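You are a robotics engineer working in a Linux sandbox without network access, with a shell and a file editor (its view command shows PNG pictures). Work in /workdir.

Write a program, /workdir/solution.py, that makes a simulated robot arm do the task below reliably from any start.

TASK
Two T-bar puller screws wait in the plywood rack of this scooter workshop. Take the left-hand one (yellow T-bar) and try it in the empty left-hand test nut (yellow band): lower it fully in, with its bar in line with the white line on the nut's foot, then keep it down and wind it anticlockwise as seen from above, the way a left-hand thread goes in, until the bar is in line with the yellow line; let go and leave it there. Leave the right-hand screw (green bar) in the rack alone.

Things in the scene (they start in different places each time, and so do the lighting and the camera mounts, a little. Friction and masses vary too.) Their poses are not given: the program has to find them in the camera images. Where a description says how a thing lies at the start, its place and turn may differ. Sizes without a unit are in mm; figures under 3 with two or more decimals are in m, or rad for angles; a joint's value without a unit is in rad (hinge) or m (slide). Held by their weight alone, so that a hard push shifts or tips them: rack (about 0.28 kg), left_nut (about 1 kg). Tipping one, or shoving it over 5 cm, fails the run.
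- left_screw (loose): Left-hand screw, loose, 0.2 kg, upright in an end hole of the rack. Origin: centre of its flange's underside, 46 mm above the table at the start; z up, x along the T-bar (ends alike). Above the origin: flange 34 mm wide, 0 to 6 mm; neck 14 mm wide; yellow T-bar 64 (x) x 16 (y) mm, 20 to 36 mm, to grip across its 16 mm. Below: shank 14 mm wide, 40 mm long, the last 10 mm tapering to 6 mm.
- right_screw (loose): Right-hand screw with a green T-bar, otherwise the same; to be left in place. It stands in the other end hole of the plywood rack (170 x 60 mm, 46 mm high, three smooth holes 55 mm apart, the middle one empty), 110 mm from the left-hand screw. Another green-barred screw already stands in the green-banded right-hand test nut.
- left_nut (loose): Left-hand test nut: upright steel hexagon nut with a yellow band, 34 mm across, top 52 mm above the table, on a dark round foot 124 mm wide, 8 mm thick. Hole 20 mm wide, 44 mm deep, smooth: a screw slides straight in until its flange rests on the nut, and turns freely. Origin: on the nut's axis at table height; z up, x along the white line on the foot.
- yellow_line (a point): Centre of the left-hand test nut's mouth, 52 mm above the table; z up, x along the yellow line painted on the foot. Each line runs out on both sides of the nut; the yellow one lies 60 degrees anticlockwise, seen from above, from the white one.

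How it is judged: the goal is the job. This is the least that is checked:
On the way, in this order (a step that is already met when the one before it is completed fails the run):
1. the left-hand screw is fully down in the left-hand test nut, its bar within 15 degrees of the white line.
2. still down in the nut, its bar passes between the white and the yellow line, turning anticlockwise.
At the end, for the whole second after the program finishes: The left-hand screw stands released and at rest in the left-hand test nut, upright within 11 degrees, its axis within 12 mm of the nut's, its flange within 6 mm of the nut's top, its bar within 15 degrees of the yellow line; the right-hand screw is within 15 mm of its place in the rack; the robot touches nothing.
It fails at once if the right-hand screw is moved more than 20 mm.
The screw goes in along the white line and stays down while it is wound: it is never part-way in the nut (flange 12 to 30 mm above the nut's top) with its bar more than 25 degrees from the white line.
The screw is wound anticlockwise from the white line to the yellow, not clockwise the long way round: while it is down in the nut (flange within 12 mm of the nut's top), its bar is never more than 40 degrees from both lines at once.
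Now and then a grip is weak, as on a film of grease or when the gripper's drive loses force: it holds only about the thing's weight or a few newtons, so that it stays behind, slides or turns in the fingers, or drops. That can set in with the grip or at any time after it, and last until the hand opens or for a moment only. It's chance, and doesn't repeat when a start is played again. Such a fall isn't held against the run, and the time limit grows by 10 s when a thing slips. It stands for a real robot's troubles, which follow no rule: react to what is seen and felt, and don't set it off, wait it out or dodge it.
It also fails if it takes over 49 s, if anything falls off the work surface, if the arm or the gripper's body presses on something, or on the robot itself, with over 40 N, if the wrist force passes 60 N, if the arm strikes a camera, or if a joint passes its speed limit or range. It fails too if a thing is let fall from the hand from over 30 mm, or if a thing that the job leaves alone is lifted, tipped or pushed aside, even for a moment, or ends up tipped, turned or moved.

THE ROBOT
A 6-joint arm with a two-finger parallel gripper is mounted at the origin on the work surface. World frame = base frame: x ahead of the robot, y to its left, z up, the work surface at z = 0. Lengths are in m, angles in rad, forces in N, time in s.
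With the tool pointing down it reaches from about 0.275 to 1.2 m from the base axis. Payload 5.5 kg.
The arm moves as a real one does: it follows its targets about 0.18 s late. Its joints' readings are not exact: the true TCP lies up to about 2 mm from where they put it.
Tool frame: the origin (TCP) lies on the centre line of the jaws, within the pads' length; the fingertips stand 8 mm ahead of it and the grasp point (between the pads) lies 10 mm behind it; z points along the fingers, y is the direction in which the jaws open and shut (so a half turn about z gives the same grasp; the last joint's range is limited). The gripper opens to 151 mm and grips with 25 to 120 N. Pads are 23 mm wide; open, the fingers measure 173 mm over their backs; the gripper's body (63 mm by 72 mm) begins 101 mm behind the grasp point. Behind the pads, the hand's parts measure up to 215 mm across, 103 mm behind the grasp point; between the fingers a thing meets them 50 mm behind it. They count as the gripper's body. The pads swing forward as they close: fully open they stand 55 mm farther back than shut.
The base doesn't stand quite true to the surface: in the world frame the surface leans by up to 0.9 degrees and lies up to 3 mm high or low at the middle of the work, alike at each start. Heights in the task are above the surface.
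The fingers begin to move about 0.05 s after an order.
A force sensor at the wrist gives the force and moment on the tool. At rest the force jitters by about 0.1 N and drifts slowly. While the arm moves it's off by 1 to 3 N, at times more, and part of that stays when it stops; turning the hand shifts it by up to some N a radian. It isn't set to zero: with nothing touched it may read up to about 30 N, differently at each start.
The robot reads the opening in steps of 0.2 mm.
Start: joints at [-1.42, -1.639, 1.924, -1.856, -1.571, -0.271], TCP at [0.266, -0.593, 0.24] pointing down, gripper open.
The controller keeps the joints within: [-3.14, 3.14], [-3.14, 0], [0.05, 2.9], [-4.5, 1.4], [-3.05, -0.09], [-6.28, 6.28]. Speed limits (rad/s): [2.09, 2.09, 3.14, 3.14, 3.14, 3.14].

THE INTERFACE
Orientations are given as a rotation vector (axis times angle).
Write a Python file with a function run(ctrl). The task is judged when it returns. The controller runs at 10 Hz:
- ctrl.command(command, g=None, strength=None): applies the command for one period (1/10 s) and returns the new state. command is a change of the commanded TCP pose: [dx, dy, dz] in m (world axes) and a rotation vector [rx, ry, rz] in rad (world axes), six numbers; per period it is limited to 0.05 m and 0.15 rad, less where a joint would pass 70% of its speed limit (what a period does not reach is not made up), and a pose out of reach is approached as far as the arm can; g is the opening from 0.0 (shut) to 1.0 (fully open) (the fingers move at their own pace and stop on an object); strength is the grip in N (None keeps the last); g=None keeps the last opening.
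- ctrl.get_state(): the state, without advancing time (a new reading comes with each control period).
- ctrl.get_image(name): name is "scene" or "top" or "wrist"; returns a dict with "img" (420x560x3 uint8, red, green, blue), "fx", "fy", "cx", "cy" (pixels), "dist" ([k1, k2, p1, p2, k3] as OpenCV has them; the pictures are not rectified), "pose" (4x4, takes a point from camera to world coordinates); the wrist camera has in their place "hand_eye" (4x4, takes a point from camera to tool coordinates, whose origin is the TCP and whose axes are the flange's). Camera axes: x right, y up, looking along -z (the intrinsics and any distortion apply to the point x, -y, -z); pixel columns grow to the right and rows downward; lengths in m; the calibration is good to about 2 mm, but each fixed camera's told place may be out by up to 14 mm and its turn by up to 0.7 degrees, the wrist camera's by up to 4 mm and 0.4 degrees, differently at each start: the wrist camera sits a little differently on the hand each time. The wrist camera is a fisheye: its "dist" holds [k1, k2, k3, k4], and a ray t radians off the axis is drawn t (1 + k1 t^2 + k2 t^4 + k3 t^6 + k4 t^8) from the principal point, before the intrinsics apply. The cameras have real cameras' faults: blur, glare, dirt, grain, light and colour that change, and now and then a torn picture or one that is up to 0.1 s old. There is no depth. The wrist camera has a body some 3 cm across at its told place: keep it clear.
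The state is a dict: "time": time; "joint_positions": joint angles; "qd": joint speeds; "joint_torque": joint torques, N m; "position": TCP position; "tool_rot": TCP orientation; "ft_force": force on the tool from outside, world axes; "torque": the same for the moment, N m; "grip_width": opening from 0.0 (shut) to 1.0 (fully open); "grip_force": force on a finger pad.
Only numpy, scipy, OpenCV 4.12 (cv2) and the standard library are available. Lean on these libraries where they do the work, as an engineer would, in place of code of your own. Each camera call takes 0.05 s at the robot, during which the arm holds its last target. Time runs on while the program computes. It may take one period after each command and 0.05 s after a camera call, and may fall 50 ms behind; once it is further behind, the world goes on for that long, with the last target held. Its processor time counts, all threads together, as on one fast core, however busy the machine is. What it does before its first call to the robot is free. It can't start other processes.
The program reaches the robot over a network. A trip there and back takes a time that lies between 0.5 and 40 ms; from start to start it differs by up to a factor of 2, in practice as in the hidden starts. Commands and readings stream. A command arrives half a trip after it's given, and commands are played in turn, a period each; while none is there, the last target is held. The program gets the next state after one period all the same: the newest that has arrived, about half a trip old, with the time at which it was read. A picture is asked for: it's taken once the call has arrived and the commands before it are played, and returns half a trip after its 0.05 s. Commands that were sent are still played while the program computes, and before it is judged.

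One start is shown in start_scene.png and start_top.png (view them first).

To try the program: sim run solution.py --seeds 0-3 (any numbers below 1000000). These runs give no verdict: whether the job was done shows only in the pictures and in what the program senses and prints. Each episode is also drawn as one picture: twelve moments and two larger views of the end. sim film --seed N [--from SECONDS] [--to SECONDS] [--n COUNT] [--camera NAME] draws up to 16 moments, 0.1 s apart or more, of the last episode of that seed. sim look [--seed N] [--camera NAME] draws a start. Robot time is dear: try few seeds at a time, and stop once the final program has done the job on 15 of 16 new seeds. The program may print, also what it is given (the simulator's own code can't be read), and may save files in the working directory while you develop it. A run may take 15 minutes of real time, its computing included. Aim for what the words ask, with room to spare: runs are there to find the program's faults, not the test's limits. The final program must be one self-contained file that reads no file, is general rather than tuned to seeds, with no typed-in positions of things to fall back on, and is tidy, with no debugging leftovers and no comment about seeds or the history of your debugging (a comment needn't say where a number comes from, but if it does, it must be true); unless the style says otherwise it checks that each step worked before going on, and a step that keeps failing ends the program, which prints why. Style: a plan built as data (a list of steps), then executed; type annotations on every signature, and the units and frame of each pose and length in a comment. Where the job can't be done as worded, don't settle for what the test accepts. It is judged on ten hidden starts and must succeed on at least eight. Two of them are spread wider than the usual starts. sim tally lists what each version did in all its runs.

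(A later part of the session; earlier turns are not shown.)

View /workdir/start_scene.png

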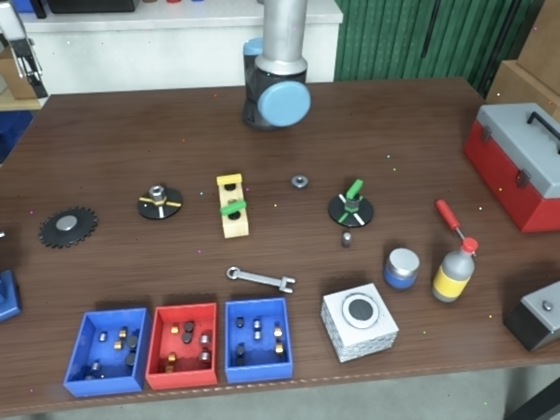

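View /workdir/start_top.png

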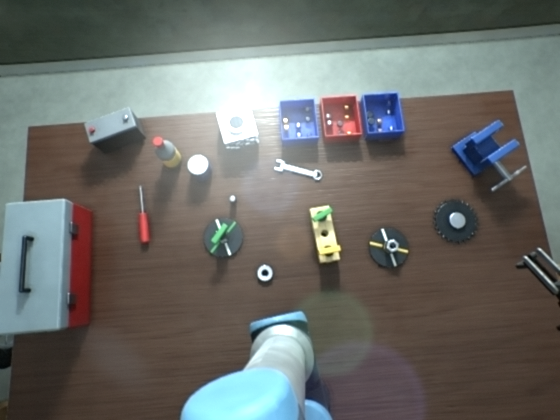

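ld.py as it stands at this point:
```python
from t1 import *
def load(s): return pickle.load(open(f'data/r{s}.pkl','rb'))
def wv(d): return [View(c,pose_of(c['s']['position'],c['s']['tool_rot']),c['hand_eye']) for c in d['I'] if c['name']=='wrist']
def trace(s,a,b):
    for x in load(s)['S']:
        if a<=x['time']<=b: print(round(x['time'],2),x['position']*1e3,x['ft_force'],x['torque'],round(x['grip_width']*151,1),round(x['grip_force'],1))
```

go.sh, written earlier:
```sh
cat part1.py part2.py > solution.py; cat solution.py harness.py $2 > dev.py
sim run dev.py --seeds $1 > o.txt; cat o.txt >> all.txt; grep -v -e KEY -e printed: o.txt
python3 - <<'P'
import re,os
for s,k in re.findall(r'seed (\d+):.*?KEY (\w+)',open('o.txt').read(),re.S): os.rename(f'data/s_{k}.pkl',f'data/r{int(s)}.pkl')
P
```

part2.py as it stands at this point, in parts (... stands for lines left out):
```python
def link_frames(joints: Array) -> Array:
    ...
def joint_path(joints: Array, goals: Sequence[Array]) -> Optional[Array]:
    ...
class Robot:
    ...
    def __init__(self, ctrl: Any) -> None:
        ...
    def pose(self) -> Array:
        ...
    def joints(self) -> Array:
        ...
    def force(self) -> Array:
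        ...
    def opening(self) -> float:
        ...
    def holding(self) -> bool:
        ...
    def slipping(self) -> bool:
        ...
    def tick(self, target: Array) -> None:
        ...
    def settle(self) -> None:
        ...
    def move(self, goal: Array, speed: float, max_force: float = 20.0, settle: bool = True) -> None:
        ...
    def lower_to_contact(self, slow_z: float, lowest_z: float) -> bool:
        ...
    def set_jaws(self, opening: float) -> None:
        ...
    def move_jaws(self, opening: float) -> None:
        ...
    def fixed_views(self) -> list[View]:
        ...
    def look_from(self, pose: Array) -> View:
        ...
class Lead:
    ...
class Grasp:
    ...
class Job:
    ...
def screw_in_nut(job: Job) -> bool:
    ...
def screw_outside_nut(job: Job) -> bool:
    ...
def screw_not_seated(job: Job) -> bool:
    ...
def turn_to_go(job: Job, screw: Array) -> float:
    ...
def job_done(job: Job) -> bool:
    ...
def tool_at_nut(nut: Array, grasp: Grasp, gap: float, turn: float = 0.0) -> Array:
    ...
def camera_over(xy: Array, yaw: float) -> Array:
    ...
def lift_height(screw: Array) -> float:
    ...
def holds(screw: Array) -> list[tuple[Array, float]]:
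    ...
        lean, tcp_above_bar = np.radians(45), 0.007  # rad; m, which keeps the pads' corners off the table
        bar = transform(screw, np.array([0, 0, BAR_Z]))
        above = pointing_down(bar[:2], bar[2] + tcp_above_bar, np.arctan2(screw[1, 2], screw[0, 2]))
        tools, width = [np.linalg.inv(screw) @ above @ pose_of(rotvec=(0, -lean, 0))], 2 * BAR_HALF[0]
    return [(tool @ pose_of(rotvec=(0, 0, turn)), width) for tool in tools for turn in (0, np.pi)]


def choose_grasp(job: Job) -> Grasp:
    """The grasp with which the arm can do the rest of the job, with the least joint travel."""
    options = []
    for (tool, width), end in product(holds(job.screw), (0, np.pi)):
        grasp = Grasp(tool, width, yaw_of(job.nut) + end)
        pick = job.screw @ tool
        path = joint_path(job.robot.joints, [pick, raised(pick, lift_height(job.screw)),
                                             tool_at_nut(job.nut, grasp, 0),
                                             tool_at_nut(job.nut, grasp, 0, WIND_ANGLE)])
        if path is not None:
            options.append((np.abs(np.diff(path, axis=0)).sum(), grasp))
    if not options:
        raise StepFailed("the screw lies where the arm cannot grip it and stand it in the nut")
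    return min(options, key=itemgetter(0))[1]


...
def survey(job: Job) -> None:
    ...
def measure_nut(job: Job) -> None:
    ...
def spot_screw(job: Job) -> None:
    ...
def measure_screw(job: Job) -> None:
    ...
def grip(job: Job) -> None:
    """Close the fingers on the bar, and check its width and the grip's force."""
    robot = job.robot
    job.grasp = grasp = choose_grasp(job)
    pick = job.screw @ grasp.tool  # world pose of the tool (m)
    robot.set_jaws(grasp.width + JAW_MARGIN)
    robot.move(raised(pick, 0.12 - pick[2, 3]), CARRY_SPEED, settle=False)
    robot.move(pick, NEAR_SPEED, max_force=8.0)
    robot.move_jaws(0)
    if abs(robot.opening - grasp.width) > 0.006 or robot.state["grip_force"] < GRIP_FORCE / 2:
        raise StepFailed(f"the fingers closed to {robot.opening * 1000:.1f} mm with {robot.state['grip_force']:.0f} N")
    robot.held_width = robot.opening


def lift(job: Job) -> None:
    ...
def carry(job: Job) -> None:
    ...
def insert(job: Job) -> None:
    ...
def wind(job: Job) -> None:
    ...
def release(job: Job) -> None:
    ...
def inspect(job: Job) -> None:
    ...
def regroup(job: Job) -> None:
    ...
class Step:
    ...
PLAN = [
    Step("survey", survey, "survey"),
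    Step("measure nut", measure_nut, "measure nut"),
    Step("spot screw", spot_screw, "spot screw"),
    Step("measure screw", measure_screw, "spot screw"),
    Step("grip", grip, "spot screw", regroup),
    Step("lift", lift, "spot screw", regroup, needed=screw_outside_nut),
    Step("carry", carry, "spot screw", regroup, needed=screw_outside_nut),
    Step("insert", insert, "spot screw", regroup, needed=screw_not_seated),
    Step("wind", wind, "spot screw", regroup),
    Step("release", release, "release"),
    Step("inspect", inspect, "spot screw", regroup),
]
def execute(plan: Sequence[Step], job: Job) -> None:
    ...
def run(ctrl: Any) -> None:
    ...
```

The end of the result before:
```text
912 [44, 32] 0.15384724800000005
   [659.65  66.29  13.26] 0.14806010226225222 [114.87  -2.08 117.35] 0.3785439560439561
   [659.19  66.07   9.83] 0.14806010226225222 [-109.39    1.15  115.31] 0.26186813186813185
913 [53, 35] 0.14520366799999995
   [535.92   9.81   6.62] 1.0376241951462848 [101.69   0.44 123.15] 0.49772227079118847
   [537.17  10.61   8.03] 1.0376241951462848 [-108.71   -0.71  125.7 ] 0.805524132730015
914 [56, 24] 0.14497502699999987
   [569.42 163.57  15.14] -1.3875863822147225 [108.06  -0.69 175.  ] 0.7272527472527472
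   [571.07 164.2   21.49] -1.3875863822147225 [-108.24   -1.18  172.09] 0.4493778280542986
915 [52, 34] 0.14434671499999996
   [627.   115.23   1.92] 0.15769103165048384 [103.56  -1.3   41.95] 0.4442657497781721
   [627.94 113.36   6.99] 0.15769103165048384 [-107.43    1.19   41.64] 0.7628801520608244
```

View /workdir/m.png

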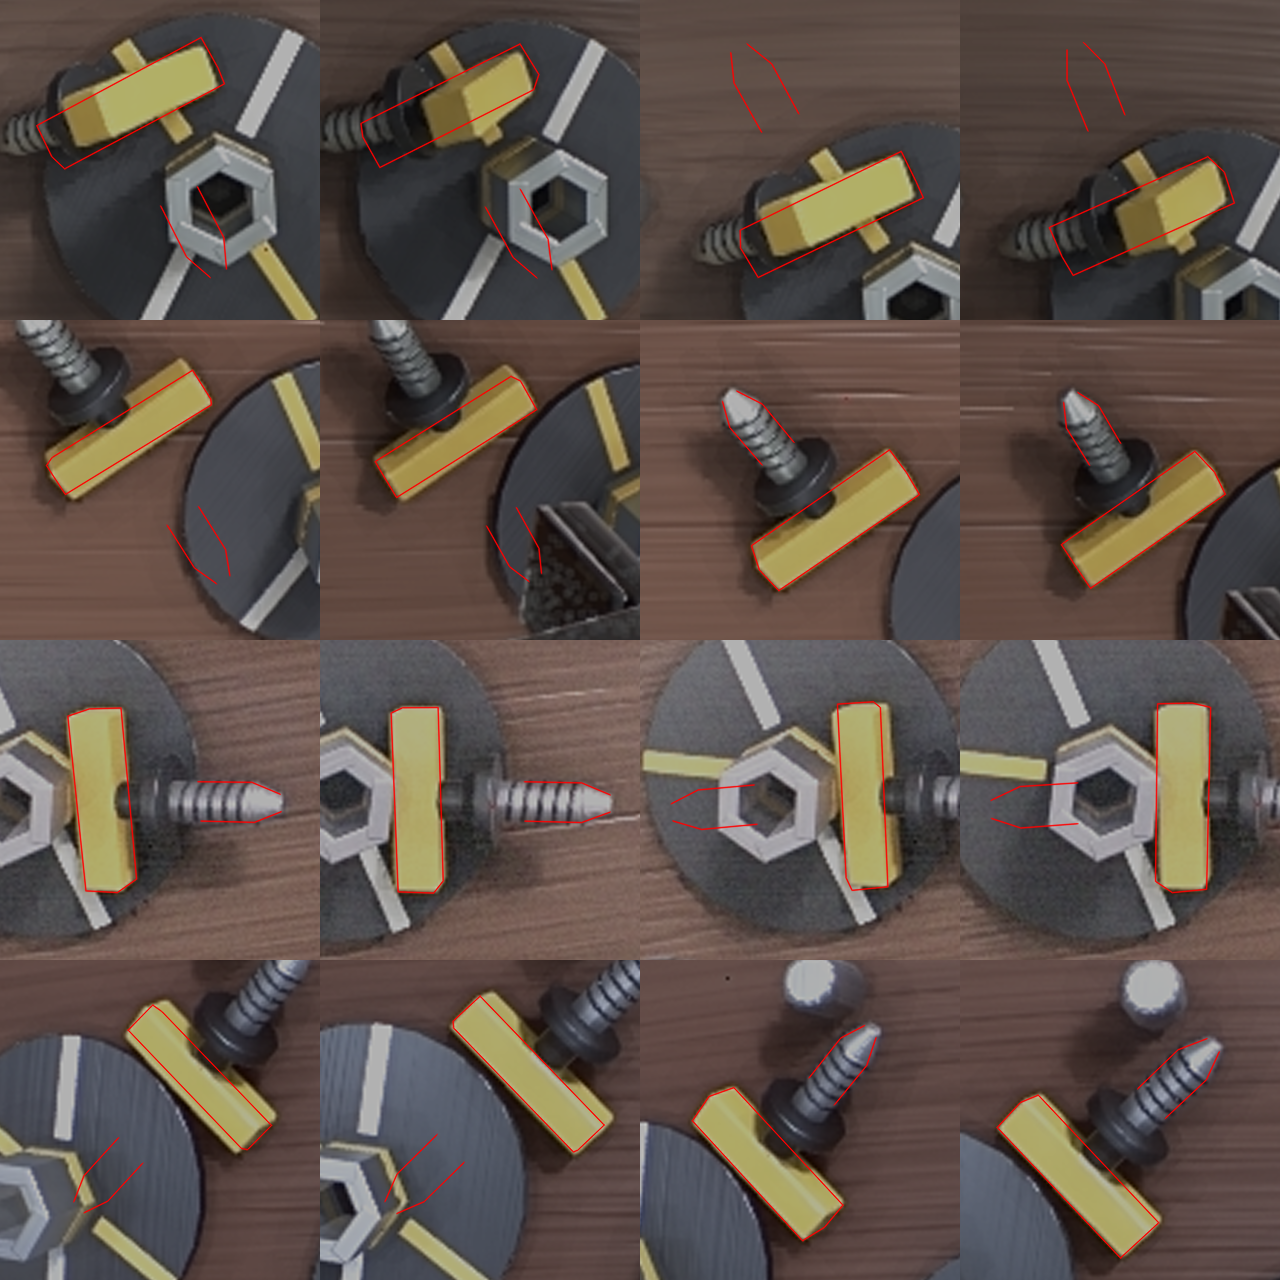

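```bash
cd /workdir; python3 - <<'E'
s=open('part2.py').read()
a=s.index('def holds'); b=s.index('def choose_grasp')
s=s[:a]+'''def is_lying(screw: Array) -> bool:
    """Whether a screw at a world pose (m) has fallen on its side."""
    return bool(screw[2, 2] < 0.5)


def hold_for(screw: Array) -> tuple[Array, float]:
    """The tool's pose (m, screw frame) and the width (m) at which to grip a screw at a world pose (m)."""
    if not is_lying(screw):
        # Across the bar from above, the fingertips 8 mm over the flange.
        return pose_of((0, 0, 0.022), (np.pi, 0, 0)), 2 * BAR_HALF[1]
    # Across the bar's ends, the hand leaning 45 degrees away from the shank so that it can stand the screw up.
    bar = transform(screw, np.array([0, 0, BAR_Z]))
    above = pointing_down(bar[:2], bar[2], np.arctan2(screw[1, 2], screw[0, 2]))
    leaning = above @ pose_of((-0.007, 0, -0.003), (0, -np.pi / 4, 0))
    return np.linalg.inv(screw) @ leaning, 2 * BAR_HALF[0]


'''+s[b:]
s=s.replace('''    options = []
    for (tool, width), end in product(holds(job.screw), (0, np.pi)):
        grasp = Grasp(tool, width, yaw_of(job.nut) + end)
        pick = job.screw @ tool
''','''    tool, width = hold_for(job.screw)
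    options = []
    for hand_turn, line_end in product((0, np.pi), repeat=2):
        grasp = Grasp(tool @ pose_of(rotvec=(0, 0, hand_turn)), width, yaw_of(job.nut) + line_end)
        pick = job.screw @ grasp.tool  # world pose of the tool (m)
''')
s=s.replace('''    robot.move(pick, NEAR_SPEED, max_force=8.0)
''','''    if is_lying(job.screw):
        # Feel for the table, then leave 8 mm for the pads to swing forward as they close.
        robot.move(raised(pick, 0.008), NEAR_SPEED, max_force=8.0)
        robot.lower_to_contact(pick[2, 3] - 0.006, pick[2, 3] - 0.014)
        robot.move(raised(robot.target, 0.008), NEAR_SPEED, settle=False)
        job.grasp = replace(grasp, tool=np.linalg.inv(job.screw) @ robot.target)
    else:
        robot.move(pick, NEAR_SPEED, max_force=8.0)
''')
open('part2.py','w').write(s)
E
cat >> harness.py <<'E'
def _wrap(st):
    def f(job):
        _hook(st.name,job); st.action(job); r=job.robot
        print(st.name,round(r.state['time'],1),f'({r.opening*1e3:.1f})' if r.holding else '',f'gap {1e3*(r.target[2,3]-tool_at_nut(job.nut,job.grasp,0)[2,3]):.1f}' if st.name=='insert' else '',end='; ')
    return replace(st,action=f)
def _hook(n,job): pass
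PLAN=[_wrap(s) for s in PLAN]
E
cat > xdrop.py <<'E'
_done=[]
def _hook(n,job):
    global _inject
    if n=='carry' and not _done:
        r=job.robot; d=lambda:np.linalg.norm(job.nut[:2,3]-r.pose[:2,3]); D=d()
        def _inject(s,g):
            if d()<.7*D or _done:
                _done.append(1)
                if len(_done)==1: return .2
                if len(_done)==3: return 0.
            return g
E
bash go.sh 13-17 xdrop.py
```

```text
seed 13: ran (33.81 s, 1.52 s of it while the program computed)
  peaks (forces smoothed over 0.04 s; joint_speed as a share of its limit): {'wrist_N': 7.64, 'joint_speed': 0.42}
    survey 0.0  ; [nut [502.4 -73.4   0.9] 145.9 [-0.1 -1.4  0.   0.8  0.6  9.1] 0.97 ]
    measure nut 7.7  ; spot screw 10.5  ; [screw [668.  248.6  45. ] [ 0.  0. 91.] 0.91 ]
    measure screw 11.7  ; grip 13.9 (13.7) ; lift 15.3 (13.7) ; 16.9 s: 'carry' failed: the screw slipped out of the fingers
    spot screw 20.2  ; [screw [512.8  -9.1  23.6] [112.7  -0.3 127.6] 0.44 ]
    [screw [554.7  22.4  18.9] [-109.9   -0.9  126.3] 0.73 ]
    measure screw 22.6  ; 22.6 s: 'grip' failed: the screw lies where the arm cannot grip it and stand it in the nut
    spot screw 25.2  ; [screw [512.6  -8.8  23.6] [112.8   0.3 127. ] 0.47 ]
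    [screw [554.8  22.3  18.6] [-110.    -1.   126.3] 0.73 ]
    measure screw 27.5  ; 27.5 s: 'grip' failed: the screw lies where the arm cannot grip it and stand it in the nut
    spot screw 30.0  ; [screw [512.7  -8.9  23.1] [112.8   0.1 127.2] 0.49 ]
    [screw [554.7  22.2  18.9] [-110.3   -1.   126.3] 0.74 ]
    measure screw 32.3  ; 32.3 s: 'grip' failed: the screw lies where the arm cannot grip it and stand it in the nut
    Stopped: 'grip' failed 3 times: the screw lies where the arm cannot grip it and stand it in the nut
seed 14: stopped at 49.00 s: out of time (49.0 s, 1.11 s of it while the program computed)
  peaks (forces smoothed over 0.04 s; joint_speed as a share of its limit): {'wrist_N': 28.25, 'joint_speed': 0.54}
    survey 0.0  ; [nut [578.6 190.3  -1.1] 14.8 [ 1.7 -0.1 -0.  -2.7  1.5 12.2] 0.97 ]
    measure nut 8.4  ; spot screw 11.4  ; [screw [529.9 -66.7  45.9] [  0.    0.  114.3] 0.9 ]
    measure screw 13.0  ; grip 15.2 (13.7) ; lift 16.6 (13.7) ; 18.0 s: 'carry' failed: the screw slipped out of the fingers
    spot screw 21.2  ; [screw [558.6 118.2  18.7] [103.5   0.3 154.6] 0.71 ]
    [screw [581.5 167.1  26.3] [-109.3    0.1  154.9] 0.66 ]
seed 15: stopped at 49.00 s: out of time (49.0 s, 1.59 s of it while the program computed)
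  peaks (forces smoothed over 0.04 s; joint_speed as a share of its limit): {'wrist_N': 8.6, 'joint_speed': 0.45}
    survey 0.0  ; [nut [587.8 177.8   0.2] 169.3 [-1.   4.3  0.  -3.1  6.9 12.1] 0.98 ]
    measure nut 8.4  ; spot screw 11.5  ; [screw [ 532.4 -130.8   46.2] [ 0.   0.  74.9] 0.89 ]
    measure screw 12.3  ; grip 14.6 (13.7) ; lift 16.0 (13.7) ; 17.5 s: 'carry' failed: the screw slipped out of the fingers
    spot screw 21.0  ; [screw [690.5 185.   17.5] [109.3  -3.6  16.6] 0.24 ]
    [screw [690.1 129.8  16. ] [-106.     1.6   12.1] 0.23 ]
    23.4 s: 'measure screw' failed: only 24% of the screw's edges were seen
    spot screw 26.8  ; [screw [698.5 169.5  17.3] [102.    0.1   0.2] 0.45 ]
    [screw [696.  113.8  23.6] [-106.6   -1.7   -6.1] 0.32 ]
    28.9 s: 'measure screw' failed: only 45% of the screw's edges were seen
    spot screw 32.4  ; [screw [700.6 129.6  20.4] [ 108.2   -1.7 -179.9] 0.55 ]
    [screw [708.7 188.9  23.4] [-109.    -1.6  166.3] 0.26 ]
seed 16: stopped at 37.15 s: the force at the wrist passed 60 N (37.15 s, 1.06 s of it while the program computed)
  peaks (forces smoothed over 0.04 s; joint_speed as a share of its limit): {'wrist_N': 62.22, 'joint_speed': 0.48}
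    survey 0.0  ; [nut [452.6  -1.9   1.4] 24.4 [ 1.4  1.3  0.  -0.2  5.5  9.4] 0.97 ]
    measure nut 7.7  ; spot screw 10.0  ; [screw [455.7 208.1  45.9] [ 0.  0. 72.] 0.91 ]
    measure screw 10.9  ; grip 13.1 (13.7) ; lift 14.5 (13.7) ; 15.7 s: 'carry' failed: the screw slipped out of the fingers
    spot screw 19.0  ; [screw [505.2  61.5  16.9] [105.2   0.6  50.8] 0.71 ]
    [screw [546.7  27.1  20.2] [-108.3   -1.4   50.3] 0.63 ]
seed 17: ran (36.17 s, 1.43 s of it while the program computed)
  peaks (forces smoothed over 0.04 s; joint_speed as a share of its limit): {'wrist_N': 8.11, 'joint_speed': 0.49}
    survey 0.0  ; [nut [599.5 310.7   0. ] 7.6 [-2.5  1.   0.   0.   2.3  9.2] 0.97 ]
    measure nut 8.8  ; spot screw 12.2  ; [screw [ 670.3 -148.4   45.3] [ 0.   0.  95.5] 0.9 ]
    measure screw 13.4  ; grip 15.6 (13.7) ; lift 17.0 (13.7) ; 18.7 s: 'carry' failed: the screw slipped out of the fingers
    spot screw 22.1  ; [screw [563.  293.7  16.2] [103.1  -1.4  65.9] 0.46 ]
    [screw [612.8 268.9  12. ] [-102.1    0.1   61.1] 0.33 ]
    24.2 s: 'measure screw' failed: only 46% of the screw's edges were seen
    spot screw 27.7  ; [screw [681.6 240.9  46.3] [ 0.   0.  75.4] 0.44 ]
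    28.9 s: 'measure screw' failed: only 44% of the screw's edges were seen
    spot screw 32.2  ; [screw [562.7 293.6  17.1] [100.7  -2.   67.9] 0.33 ]
    [screw [613.2 267.5  14.8] [-101.7   -0.7   57.6] 0.3 ]
    34.7 s: 'measure screw' failed: only 33% of the screw's edges were seen
    Stopped: 'measure screw' failed 3 times: only 33% of the screw's edges were seen
seed 13 drawn, picture: /workdir/pics/film_51_13.png
seed 14 drawn, picture: /workdir/pics/film_51_14.png
seed 15 drawn, picture: /workdir/pics/film_51_15.png
seed 16 drawn, picture: /workdir/pics/film_51_16.png
seed 17 drawn, picture: /workdir/pics/film_51_17.png
5 run
```

View /workdir/pics/film_51_14.png

View /workdir/pics/film_51_16.png

```bash
cd /workdir; grep KEY o.txt; python3 - <<'E'
from ld import *
trace(16,23,38)
O=[]
for s in (14,15,16,17): O.append(cv2.resize(wv(load(s))[7].shot['img'][:340,:,::-1],None,fx=1.5,fy=1.5,interpolation=2))
cv2.imwrite('m.png',np.vstack([np.hstack(O[:2]),np.hstack(O[2:])]))
E
```

View /workdir/m.png

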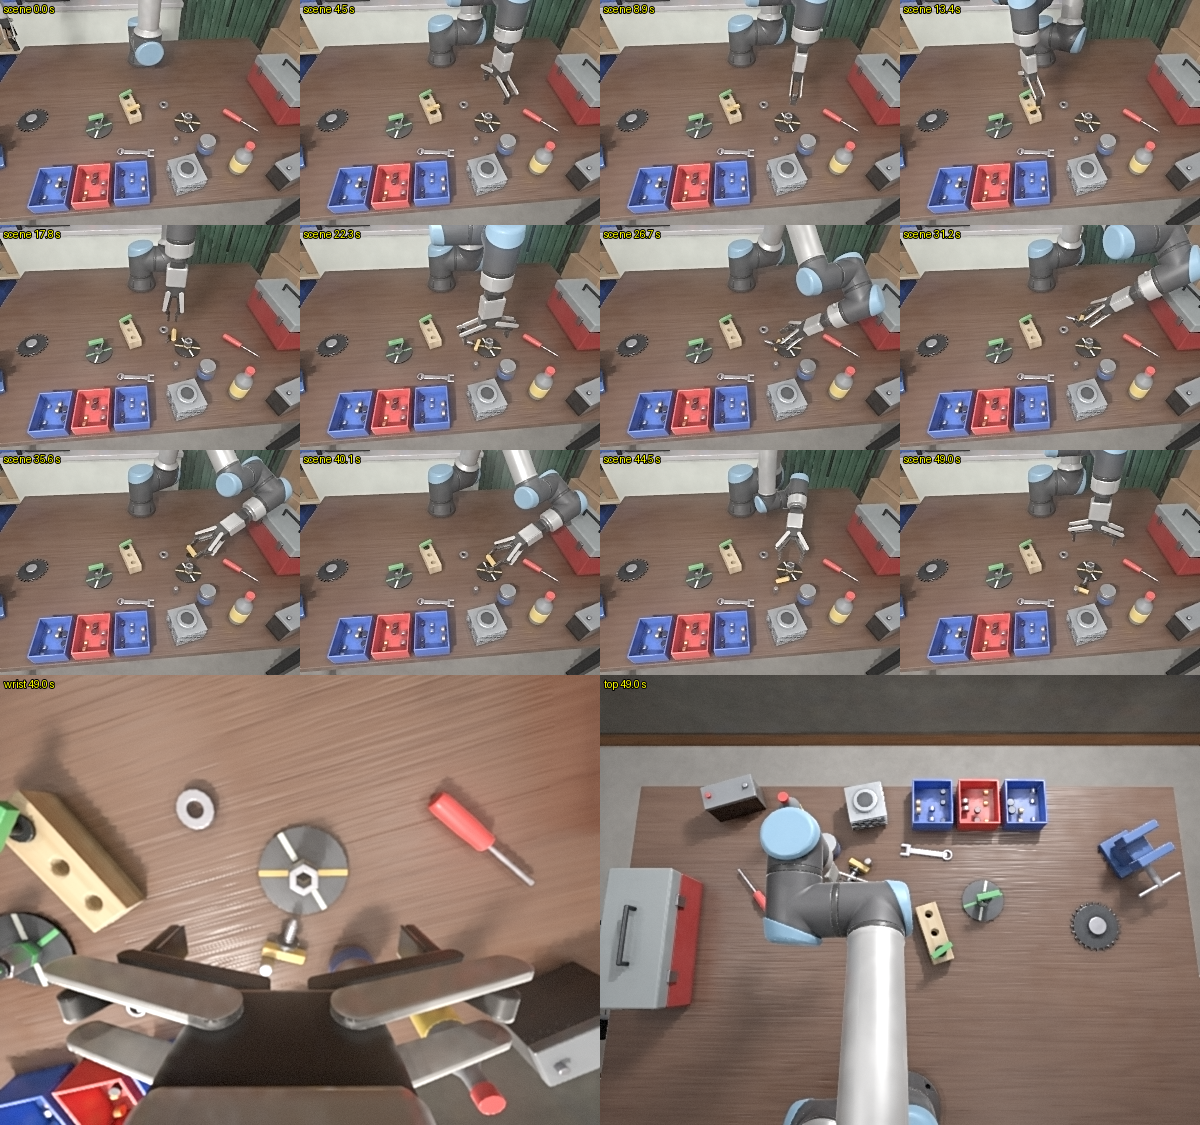

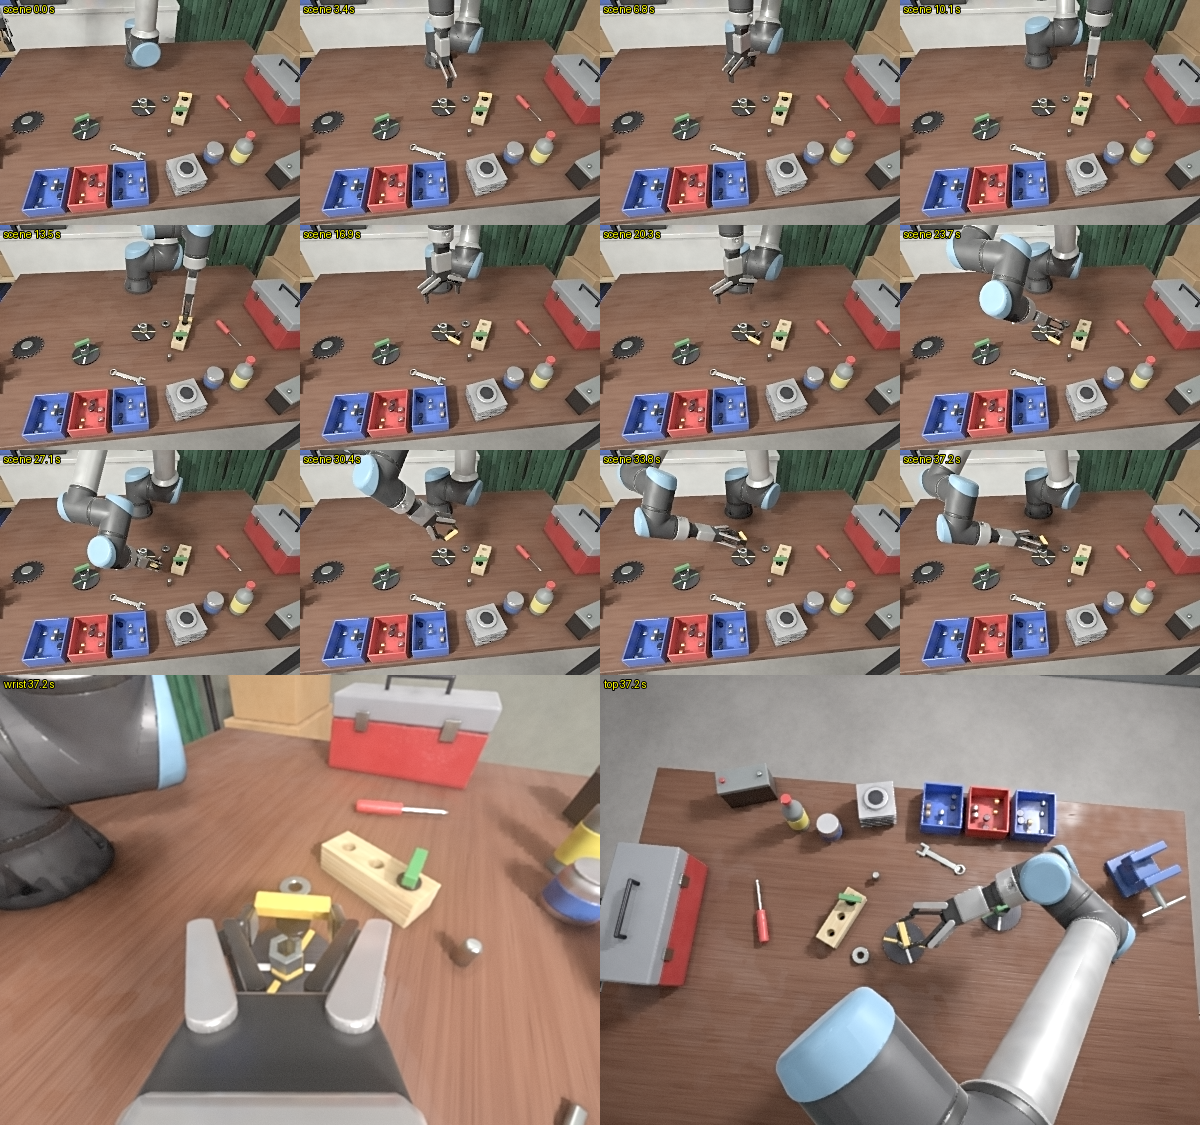

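```text
    KEY d36a5752
    measure screw 23.6  ; grip 29.5 (62.3) ; lift 31.2 (62.3) ; carry 34.5 (62.3) ; insert 41.5 (62.3) gap 1.8; wind 44.2 (62.3) ; release 46.2  ; KEY 12aa5436
    measure screw 34.8  ; grip 41.9 (61.8) ; lift 43.6 (61.8) ; carry 47.1 (61.8) ; KEY 8bb2542e
    measure screw 21.3  ; grip 27.1 (62.1) ; lift 28.8 (61.8) ; carry 32.2 (61.8) ; KEY 47ad707a
    KEY f539ee9c
23.07 [516.13  50.35 123.08] [ 8.96 -2.38  7.7 ] [-1.2  -1.52  0.04] 87.9 0.0
23.17 [517.86  49.7  121.78] [ 8.65 -2.17  8.49] [-1.28 -1.53  0.04] 87.9 0.0
23.27 [519.18  49.23 120.84] [ 8.72 -2.29  8.85] [-1.37 -1.53  0.02] 87.9 0.0
23.37 [520.02  48.94 120.26] [ 8.53 -2.2   8.24] [-1.38 -1.53  0.01] 87.9 0.0
23.47 [520.46  48.78 119.67] [ 8.69 -1.83  9.02] [-1.36 -1.48 -0.  ] 87.9 0.0
23.57 [520.65  48.75 118.36] [ 8.38 -2.07  8.69] [-1.33 -1.45  0.  ] 87.9 0.0
23.67 [520.67  48.77 115.68] [ 8.82 -1.83  8.87] [-1.32 -1.46 -0.01] 87.9 0.0
23.77 [520.71  48.78 111.58] [ 7.77 -1.61  9.14] [-1.31 -1.43 -0.  ] 87.9 0.0
23.87 [520.7   48.77 106.08] [ 8.8  -1.46  8.68] [-1.32 -1.45 -0.02] 87.9 0.0
23.97 [520.72  48.77  99.39] [ 8.4  -1.66  9.  ] [-1.33 -1.47  0.01] 87.9 0.0
24.07 [520.76  48.78  91.72] [ 8.45 -1.28  8.81] [-1.33 -1.43 -0.  ] 87.9 0.0
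24.17 [520.74  48.79  83.3 ] [ 8.21 -1.53  9.06] [-1.34 -1.46  0.  ] 87.9 0.0
24.27 [520.69  48.78  74.44] [ 8.51 -1.37  8.66] [-1.33 -1.47 -0.01] 87.9 0.0
24.37 [520.73  48.78  65.47] [ 8.81 -0.8   8.54] [-1.35 -1.48 -0.01] 87.9 0.0
24.47 [520.7   48.79  56.65] [ 7.76 -1.65  8.07] [-1.35 -1.47 -0.02] 87.9 0.0
24.57 [520.65  48.8   48.28] [ 7.81 -0.94  7.92] [-1.35 -1.49 -0.01] 87.9 0.0
24.67 [520.66  48.8   40.67] [ 8.03 -1.28  8.81] [-1.36 -1.49 -0.02] 87.9 0.0
24.77 [520.65  48.77  34.06] [ 8.47 -1.74  8.36] [-1.37 -1.5  -0.02] 87.9 0.0
24.87 [520.62  48.83  28.71] [ 7.67 -1.57  8.37] [-1.37 -1.5  -0.02] 87.9 0.0
24.97 [520.57  48.83  24.78] [ 8.04 -1.48  7.97] [-1.36 -1.5  -0.01] 87.9 0.0
25.07 [520.58  48.85  22.36] [ 8.12 -1.63  8.2 ] [-1.38 -1.5  -0.01] 87.9 0.0
25.17 [520.56  48.84  21.19] [ 8.13 -1.4   8.42] [-1.35 -1.48 -0.01] 87.9 0.0
25.27 [520.61  48.82  20.8 ] [ 8.22 -1.43  8.7 ] [-1.34 -1.47  0.  ] 87.9 0.0
25.37 [520.62  48.81  20.59] [ 7.98 -1.59  8.82] [-1.32 -1.46 -0.  ] 87.9 0.0
25.47 [520.68  48.82  19.42] [ 7.92 -1.51  9.1 ] [-1.33 -1.45 -0.02] 87.9 0.0
25.57 [520.65  48.8   17.11] [ 8.17 -1.51  8.42] [-1.34 -1.48 -0.01] 87.9 0.0
25.67 [520.67  48.81  14.67] [ 7.83 -1.66  8.45] [-1.36 -1.48 -0.  ] 87.9 0.0
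25.77 [520.62  48.83  12.43] [ 8.21 -1.49  8.83] [-1.34 -1.48 -0.01] 87.9 0.0
25.87 [520.61  48.82  10.78] [ 8.37 -1.24  8.26] [-1.35 -1.49 -0.02] 87.9 0.0
25.97 [520.61  48.83   9.57] [ 8.35 -1.58 11.76] [-0.96 -0.74  0.01] 87.9 1.6
26.07 [520.65  48.8    9.08] [ 7.97 -2.2  25.37] [0.69 2.6  0.18] 87.9 8.5
26.17 [520.64  48.77   8.85] [ 7.7  -2.34 33.29] [1.68 4.57 0.27] 88.2 12.4
26.27 [520.68  48.82   9.29] [ 6.86 -1.18 18.88] [0.08 1.35 0.11] 87.9 5.2
26.37 [520.62  48.82   9.51] [ 7.75 -1.22 12.71] [-0.68 -0.18  0.04] 87.9 2.3
26.47 [520.62  48.84   9.6 ] [ 7.98 -1.5  11.5 ] [-0.89 -0.6   0.01] 87.9 1.7
26.57 [520.6  48.8  10.3] [ 8.22 -1.17  7.86] [-1.37 -1.52 -0.01] 87.9 0.0
26.67 [520.6   48.84  12.5 ] [ 8.38 -0.98  8.22] [-1.34 -1.49 -0.02] 87.9 0.0
26.77 [520.68  48.77  15.04] [ 8.55 -1.47  8.34] [-1.33 -1.47 -0.03] 85.4 0.0
26.87 [520.71  48.78  16.55] [ 8.59 -1.44  8.53] [-1.34 -1.48 -0.03] 69.8 0.0
26.97 [520.75  48.81  17.21] [ 8.68 -1.48 10.16] [-1.03 -1.18 -0.08] 62.1 42.3
27.07 [520.73  48.8   17.36] [ 8.83 -1.19  8.77] [-1.26 -1.54 -0.12] 62.1 42.5
27.17 [520.66  48.8   17.57] [ 8.41 -1.08 10.65] [-0.93 -0.99 -0.11] 63.3 17.1
27.27 [520.56  48.84  18.73] [ 7.8  -1.7   8.67] [-1.3  -1.29  0.05] 63.8 9.9
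27.37 [520.57  48.82  22.  ] [ 7.93 -1.62  6.63] [-1.64 -1.84 -0.01] 61.8 44.9
27.47 [520.63  48.81  25.76] [ 8.48 -1.25  6.89] [-1.6  -1.8  -0.01] 61.8 44.8
27.57 [520.69  48.78  28.  ] [ 8.1  -1.74  7.22] [-1.61 -1.8  -0.01] 61.8 44.9
27.67 [520.67  48.8   28.9 ] [ 8.08 -1.46  6.58] [-1.64 -1.83  0.  ] 61.8 44.9
27.77 [520.68  48.76  29.18] [ 8.28 -1.37  6.62] [-1.64 -1.83 -0.  ] 61.8 44.9
27.87 [520.62  48.81  29.39] [ 8.42 -1.31  6.35] [-1.66 -1.87 -0.  ] 61.8 44.9
27.97 [520.5   48.84  31.05] [ 8.09 -1.21  5.35] [-1.72 -1.95  0.01] 61.8 44.9
28.07 [520.36  48.9   37.02] [ 8.1  -1.07  5.3 ] [-1.75 -1.96 -0.01] 61.8 44.9
28.17 [520.45  48.83  48.82] [ 8.04 -1.33  5.27] [-1.74 -1.95  0.  ] 61.8 44.9
28.27 [520.62  48.77  66.14] [ 7.95 -0.64  6.82] [-1.72 -1.93 -0.  ] 61.8 44.9
28.37 [520.86  48.69  87.6 ] [ 8.22 -1.36  6.11] [-1.68 -1.88 -0.01] 61.8 44.9
28.47 [521.08  48.61 111.21] [ 7.2  -0.81  7.58] [-1.63 -1.82  0.  ] 61.8 44.9
28.57 [521.19  48.53 134.7 ] [ 8.03 -1.56  6.22] [-1.59 -1.77 -0.01] 61.8 44.8
28.67 [521.23  48.56 155.77] [ 7.66 -1.85  8.09] [-1.54 -1.72 -0.  ] 61.8 44.8
28.77 [521.16  48.59 172.38] [ 7.96 -1.49  8.5 ] [-1.51 -1.68  0.  ] 61.8 44.8
28.87 [521.03  48.64 182.96] [ 8.12 -1.46  7.82] [-1.53 -1.7   0.01] 61.8 44.9
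28.97 [520.85  48.64 187.94] [ 8.73 -1.92  6.97] [-1.58 -1.77 -0.02] 61.8 44.9
29.07 [520.49  48.49 189.71] [ 7.91 -1.46  6.8 ] [-1.62 -1.83 -0.03] 61.8 44.9
29.17 [519.96  48.18 190.26] [ 8.22 -1.03  7.02] [-1.63 -1.84 -0.03] 61.8 44.9
29.27 [519.21  47.57 190.3 ] [ 8.7  -0.96  6.68] [-1.64 -1.82 -0.02] 61.8 44.9
29.37 [518.23  46.72 190.14] [ 8.64 -1.28  6.8 ] [-1.66 -1.81 -0.02] 61.8 44.9
29.47 [517.03  45.71 189.9 ] [ 7.91 -1.51  6.78] [-1.68 -1.78 -0.01] 61.8 44.9
29.57 [515.56  44.45 189.59] [ 8.38 -0.93  6.08] [-1.68 -1.75 -0.01] 61.8 44.9
29.67 [513.79  43.04 189.17] [ 8.13 -0.22  6.12] [-1.72 -1.71 -0.01] 61.8 44.9
29.77 [511.88  41.35 188.75] [ 8.5  -1.18  6.72] [-1.75 -1.69 -0.  ] 61.8 44.9
29.87 [509.75  39.51 188.29] [ 8.7  -0.42  7.52] [-1.8  -1.65  0.  ] 61.8 44.9
29.97 [507.43  37.52 187.77] [ 9.97 -0.74  7.42] [-1.84 -1.61  0.  ] 61.8 44.9
30.07 [504.96  35.4  187.2 ] [ 9.01 -0.12  6.95] [-1.89 -1.56  0.02] 61.8 44.9
30.17 [502.26  33.17 186.6 ] [ 8.67 -0.93  6.54] [-1.95 -1.53  0.01] 61.8 44.9
30.27 [499.53  30.8  185.97] [10.07 -1.26  7.03] [-2.02 -1.51  0.01] 61.8 44.9
30.37 [496.64  28.34 185.28] [ 8.8  -0.32  7.15] [-2.08 -1.48  0.01] 61.8 44.9
30.47 [493.65  25.9  184.58] [9.63 0.24 7.32] [-2.15 -1.48  0.  ] 61.8 44.9
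30.57 [490.7   23.32 183.85] [9.38 0.13 8.69] [-2.23 -1.45 -0.  ] 61.8 44.9
30.67 [487.69  20.75 183.15] [ 9.45 -0.76  8.18] [-2.29 -1.45 -0.02] 61.8 44.9
30.77 [484.67  18.22 182.4 ] [8.34 0.75 8.96] [-2.34 -1.44 -0.03] 61.8 44.9
30.87 [481.71  15.67 181.69] [ 9.18 -0.51  8.39] [-2.42 -1.47 -0.04] 61.8 45.0
30.97 [478.78  13.19 180.97] [8.99 0.32 8.7 ] [-2.47 -1.47 -0.06] 61.8 45.0
31.07 [475.98  10.73 180.3 ] [9.85 0.61 7.73] [-2.5  -1.5  -0.08] 61.8 45.0
31.17 [473.28   8.38 179.68] [9.5  0.57 8.74] [-2.56 -1.52 -0.1 ] 61.8 45.0
31.27 [470.66   6.17 179.05] [9.15 0.29 8.97] [-2.59 -1.55 -0.11] 61.8 45.0
31.37 [468.15   4.04 178.47] [8.64 1.45 9.34] [-2.6  -1.61 -0.14] 61.8 45.0
31.47 [465.9    2.09 177.97] [8.28 0.87 8.7 ] [-2.6  -1.63 -0.16] 61.8 45.0
31.57 [463.78   0.29 177.49] [8.41 0.64 8.45] [-2.61 -1.66 -0.17] 61.8 45.0
31.67 [461.89  -1.36 177.05] [8.24 1.49 9.7 ] [-2.61 -1.7  -0.19] 61.8 45.0
31.77 [460.23  -2.8  176.66] [8.23 0.98 8.51] [-2.62 -1.71 -0.2 ] 61.8 45.0
31.87 [458.75  -4.04 176.37] [8.41 1.07 9.21] [-2.62 -1.76 -0.21] 61.8 45.0
31.97 [457.55  -5.06 176.07] [7.92 0.54 9.69] [-2.64 -1.77 -0.22] 61.8 45.0
32.07 [456.6   -5.85 175.85] [8.35 0.74 9.87] [-2.62 -1.78 -0.23] 61.8 45.0
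32.17 [455.92  -6.44 175.71] [8.55 0.9  9.21] [-2.63 -1.8  -0.24] 61.8 45.0
32.27 [455.55  -6.8  175.56] [8.25 0.61 9.71] [-2.57 -1.79 -0.24] 61.8 45.0
32.37 [455.39  -6.98 174.87] [8.16 0.79 9.79] [-2.53 -1.78 -0.24] 61.8 45.0
32.47 [455.35  -7.1  172.6 ] [8.33 1.1  9.28] [-2.54 -1.77 -0.25] 61.8 45.0
32.57 [455.33  -7.11 168.24] [ 7.66  1.23 10.25] [-2.53 -1.77 -0.23] 61.8 45.0
32.67 [455.29  -7.11 162.13] [8.47 0.83 9.85] [-2.56 -1.8  -0.24] 61.8 45.0
32.77 [455.28  -7.1  155.07] [8.09 0.67 9.9 ] [-2.59 -1.82 -0.25] 61.8 45.0
32.87 [455.25  -7.06 148.1 ] [7.64 0.71 9.04] [-2.63 -1.82 -0.25] 61.8 45.0
32.97 [455.2   -7.05 142.3 ] [7.82 0.85 8.71] [-2.67 -1.83 -0.24] 61.8 45.0
33.07 [455.19  -7.02 138.48] [8.11 0.7  9.06] [-2.66 -1.84 -0.25] 61.8 45.0
33.17 [455.17  -6.99 136.61] [7.92 0.83 9.23] [-2.62 -1.82 -0.25] 61.8 45.0
33.27 [455.2   -7.02 135.93] [8.16 0.91 9.27] [-2.6  -1.81 -0.24] 61.8 45.0
33.37 [455.22  -7.04 135.69] [8.22 0.8  9.32] [-2.59 -1.81 -0.25] 61.8 45.0
33.47 [455.22  -7.05 135.55] [8.   0.83 9.57] [-2.54 -1.79 -0.24] 61.8 45.0
33.57 [455.28  -7.09 134.37] [ 8.29  0.9  10.04] [-2.55 -1.78 -0.25] 61.8 45.0
33.67 [455.28  -7.08 132.11] [8.12 0.82 9.64] [-2.58 -1.8  -0.25] 61.8 45.0
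33.77 [455.22  -7.05 129.36] [7.62 0.48 9.65] [-2.58 -1.79 -0.23] 61.8 45.0
33.87 [455.23  -7.06 126.43] [7.83 0.82 9.13] [-2.59 -1.8  -0.23] 61.8 45.0
33.97 [455.24  -7.08 123.49] [7.57 0.74 9.81] [-2.59 -1.8  -0.23] 61.8 45.0
34.07 [455.26  -7.09 120.49] [7.68 0.38 9.43] [-2.58 -1.8  -0.24] 61.8 45.0
34.17 [455.23  -7.05 117.49] [7.86 1.23 9.05] [-2.58 -1.8  -0.25] 61.8 45.0
34.27 [455.24  -7.05 114.48] [8.18 1.23 9.52] [-2.59 -1.8  -0.23] 61.8 45.0
34.37 [455.22  -7.05 111.48] [8.18 1.13 9.43] [-2.58 -1.81 -0.24] 61.8 45.0
34.47 [455.34  -7.01 109.12] [ 9.62 -5.84 39.5 ] [5.43 2.37 0.28] 61.8 46.3
34.57 [455.64  -7.39 106.46] [ 7.86  0.8  10.28] [-2.47 -1.8  -0.31] 61.8 45.1
34.67 [455.28  -7.22 106.64] [ 8.47 -1.02  9.55] [-3.03 -1.9  -0.12] 61.8 45.2
34.77 [455.36  -7.24 108.36] [ 8.32 -0.23  9.63] [-2.86 -1.84 -0.13] 61.8 45.2
34.87 [455.33  -7.21 109.07] [ 8.07 -0.22  9.49] [-2.87 -1.86 -0.15] 61.8 45.2
34.97 [455.26  -7.15 110.04] [ 8.13 -0.12  8.95] [-2.86 -1.88 -0.2 ] 61.8 45.1
35.07 [455.2   -7.06 112.65] [7.68 0.28 8.78] [-2.65 -1.83 -0.24] 61.8 45.0
35.17 [455.19  -7.03 117.25] [7.94 1.23 8.56] [-2.63 -1.81 -0.24] 61.8 45.0
35.27 [455.25  -7.07 123.  ] [7.62 1.37 9.6 ] [-2.58 -1.78 -0.24] 61.8 45.0
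35.37 [455.28  -7.11 128.55] [8.18 0.25 9.55] [-2.55 -1.76 -0.24] 61.8 45.0
35.47 [455.35  -7.06 132.49] [7.9  1.01 9.97] [-2.52 -1.75 -0.21] 61.8 45.0
35.57 [456.09  -6.74 134.47] [7.35 0.39 9.65] [-2.56 -1.75 -0.17] 61.8 45.0
35.67 [458.08  -5.8  135.19] [7.95 0.64 9.28] [-2.59 -1.79 -0.25] 61.8 45.0
35.77 [460.34  -4.76 135.44] [8.32 1.01 9.72] [-2.58 -1.81 -0.27] 61.8 45.0
35.87 [461.7   -4.12 135.52] [8.4  0.73 9.49] [-2.58 -1.81 -0.28] 61.8 45.0
35.97 [462.2   -3.91 135.56] [8.03 0.77 9.55] [-2.59 -1.81 -0.25] 61.8 45.0
36.07 [462.45  -3.82 135.5 ] [8.04 0.78 9.5 ] [-2.56 -1.79 -0.25] 61.8 45.0
36.17 [462.5   -3.82 134.34] [8.22 1.   9.81] [-2.56 -1.79 -0.25] 61.8 45.0
36.27 [462.53  -3.79 132.09] [7.77 1.02 9.62] [-2.58 -1.78 -0.24] 61.8 45.0
36.37 [462.52  -3.77 129.35] [8.27 0.89 9.3 ] [-2.59 -1.8  -0.23] 61.8 45.0
36.47 [462.52  -3.78 126.43] [8.04 0.78 9.21] [-2.59 -1.81 -0.25] 61.8 45.0
36.57 [462.53  -3.71 123.46] [7.87 1.21 9.13] [-2.59 -1.81 -0.25] 61.8 45.0
36.67 [462.53  -3.75 120.49] [8.24 1.36 9.26] [-2.58 -1.81 -0.25] 61.8 45.0
36.77 [462.51  -3.75 117.49] [7.83 1.15 9.6 ] [-2.57 -1.8  -0.24] 61.8 45.0
36.87 [462.54  -3.76 114.5 ] [7.73 1.2  8.81] [-2.59 -1.8  -0.24] 61.8 45.0
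36.97 [462.54  -3.77 111.49] [7.75 1.03 9.26] [-2.59 -1.79 -0.24] 61.8 45.0
37.07 [462.64  -3.64 109.5 ] [ 9.51 -7.42 52.89] [9.2  4.42 0.62] 61.8 46.8
```

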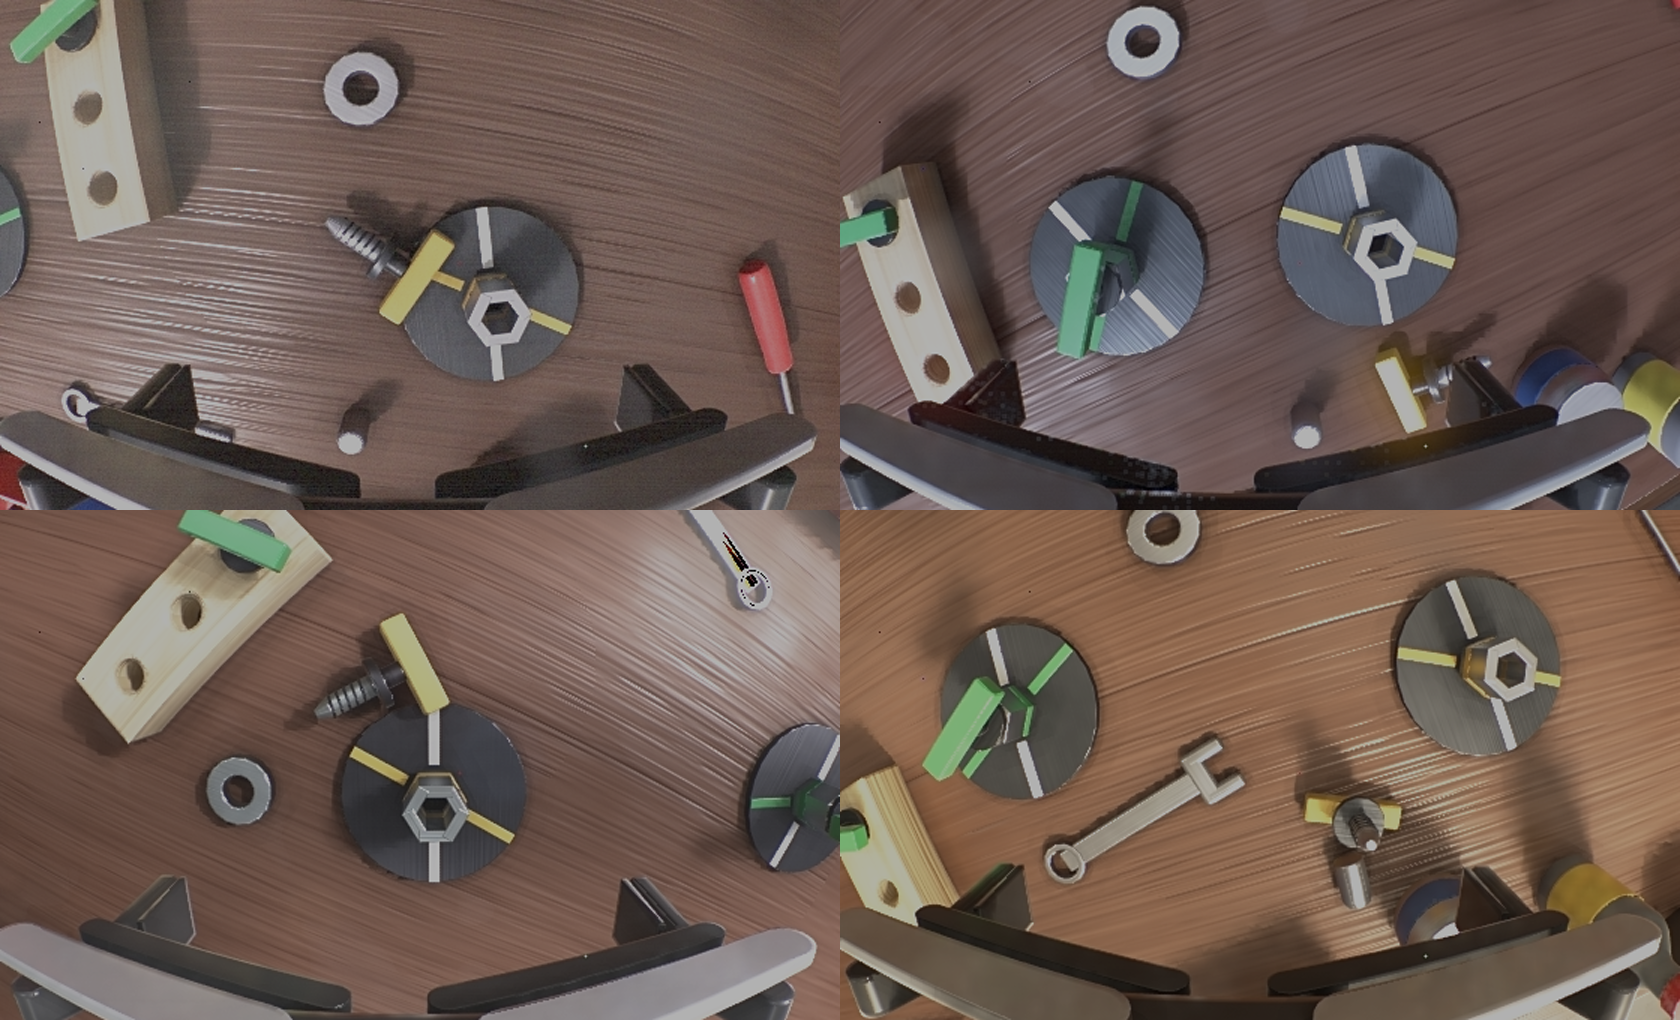

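```bash
cd /workdir; a=$(sim film --seed 14 --from 31 --to 41 --n 8 --camera wrist | grep -o '/workdir.*png'); b=$(sim film --seed 16 --from 27 --to 34.5 --n 8 --camera wrist| grep -o '/workdir.*png'); python3 -c "
import cv2,numpy as np
cv2.imwrite('m.png',np.vstack([cv2.imread('$a'),cv2.imread('$b')]))"
```

View /workdir/m.png

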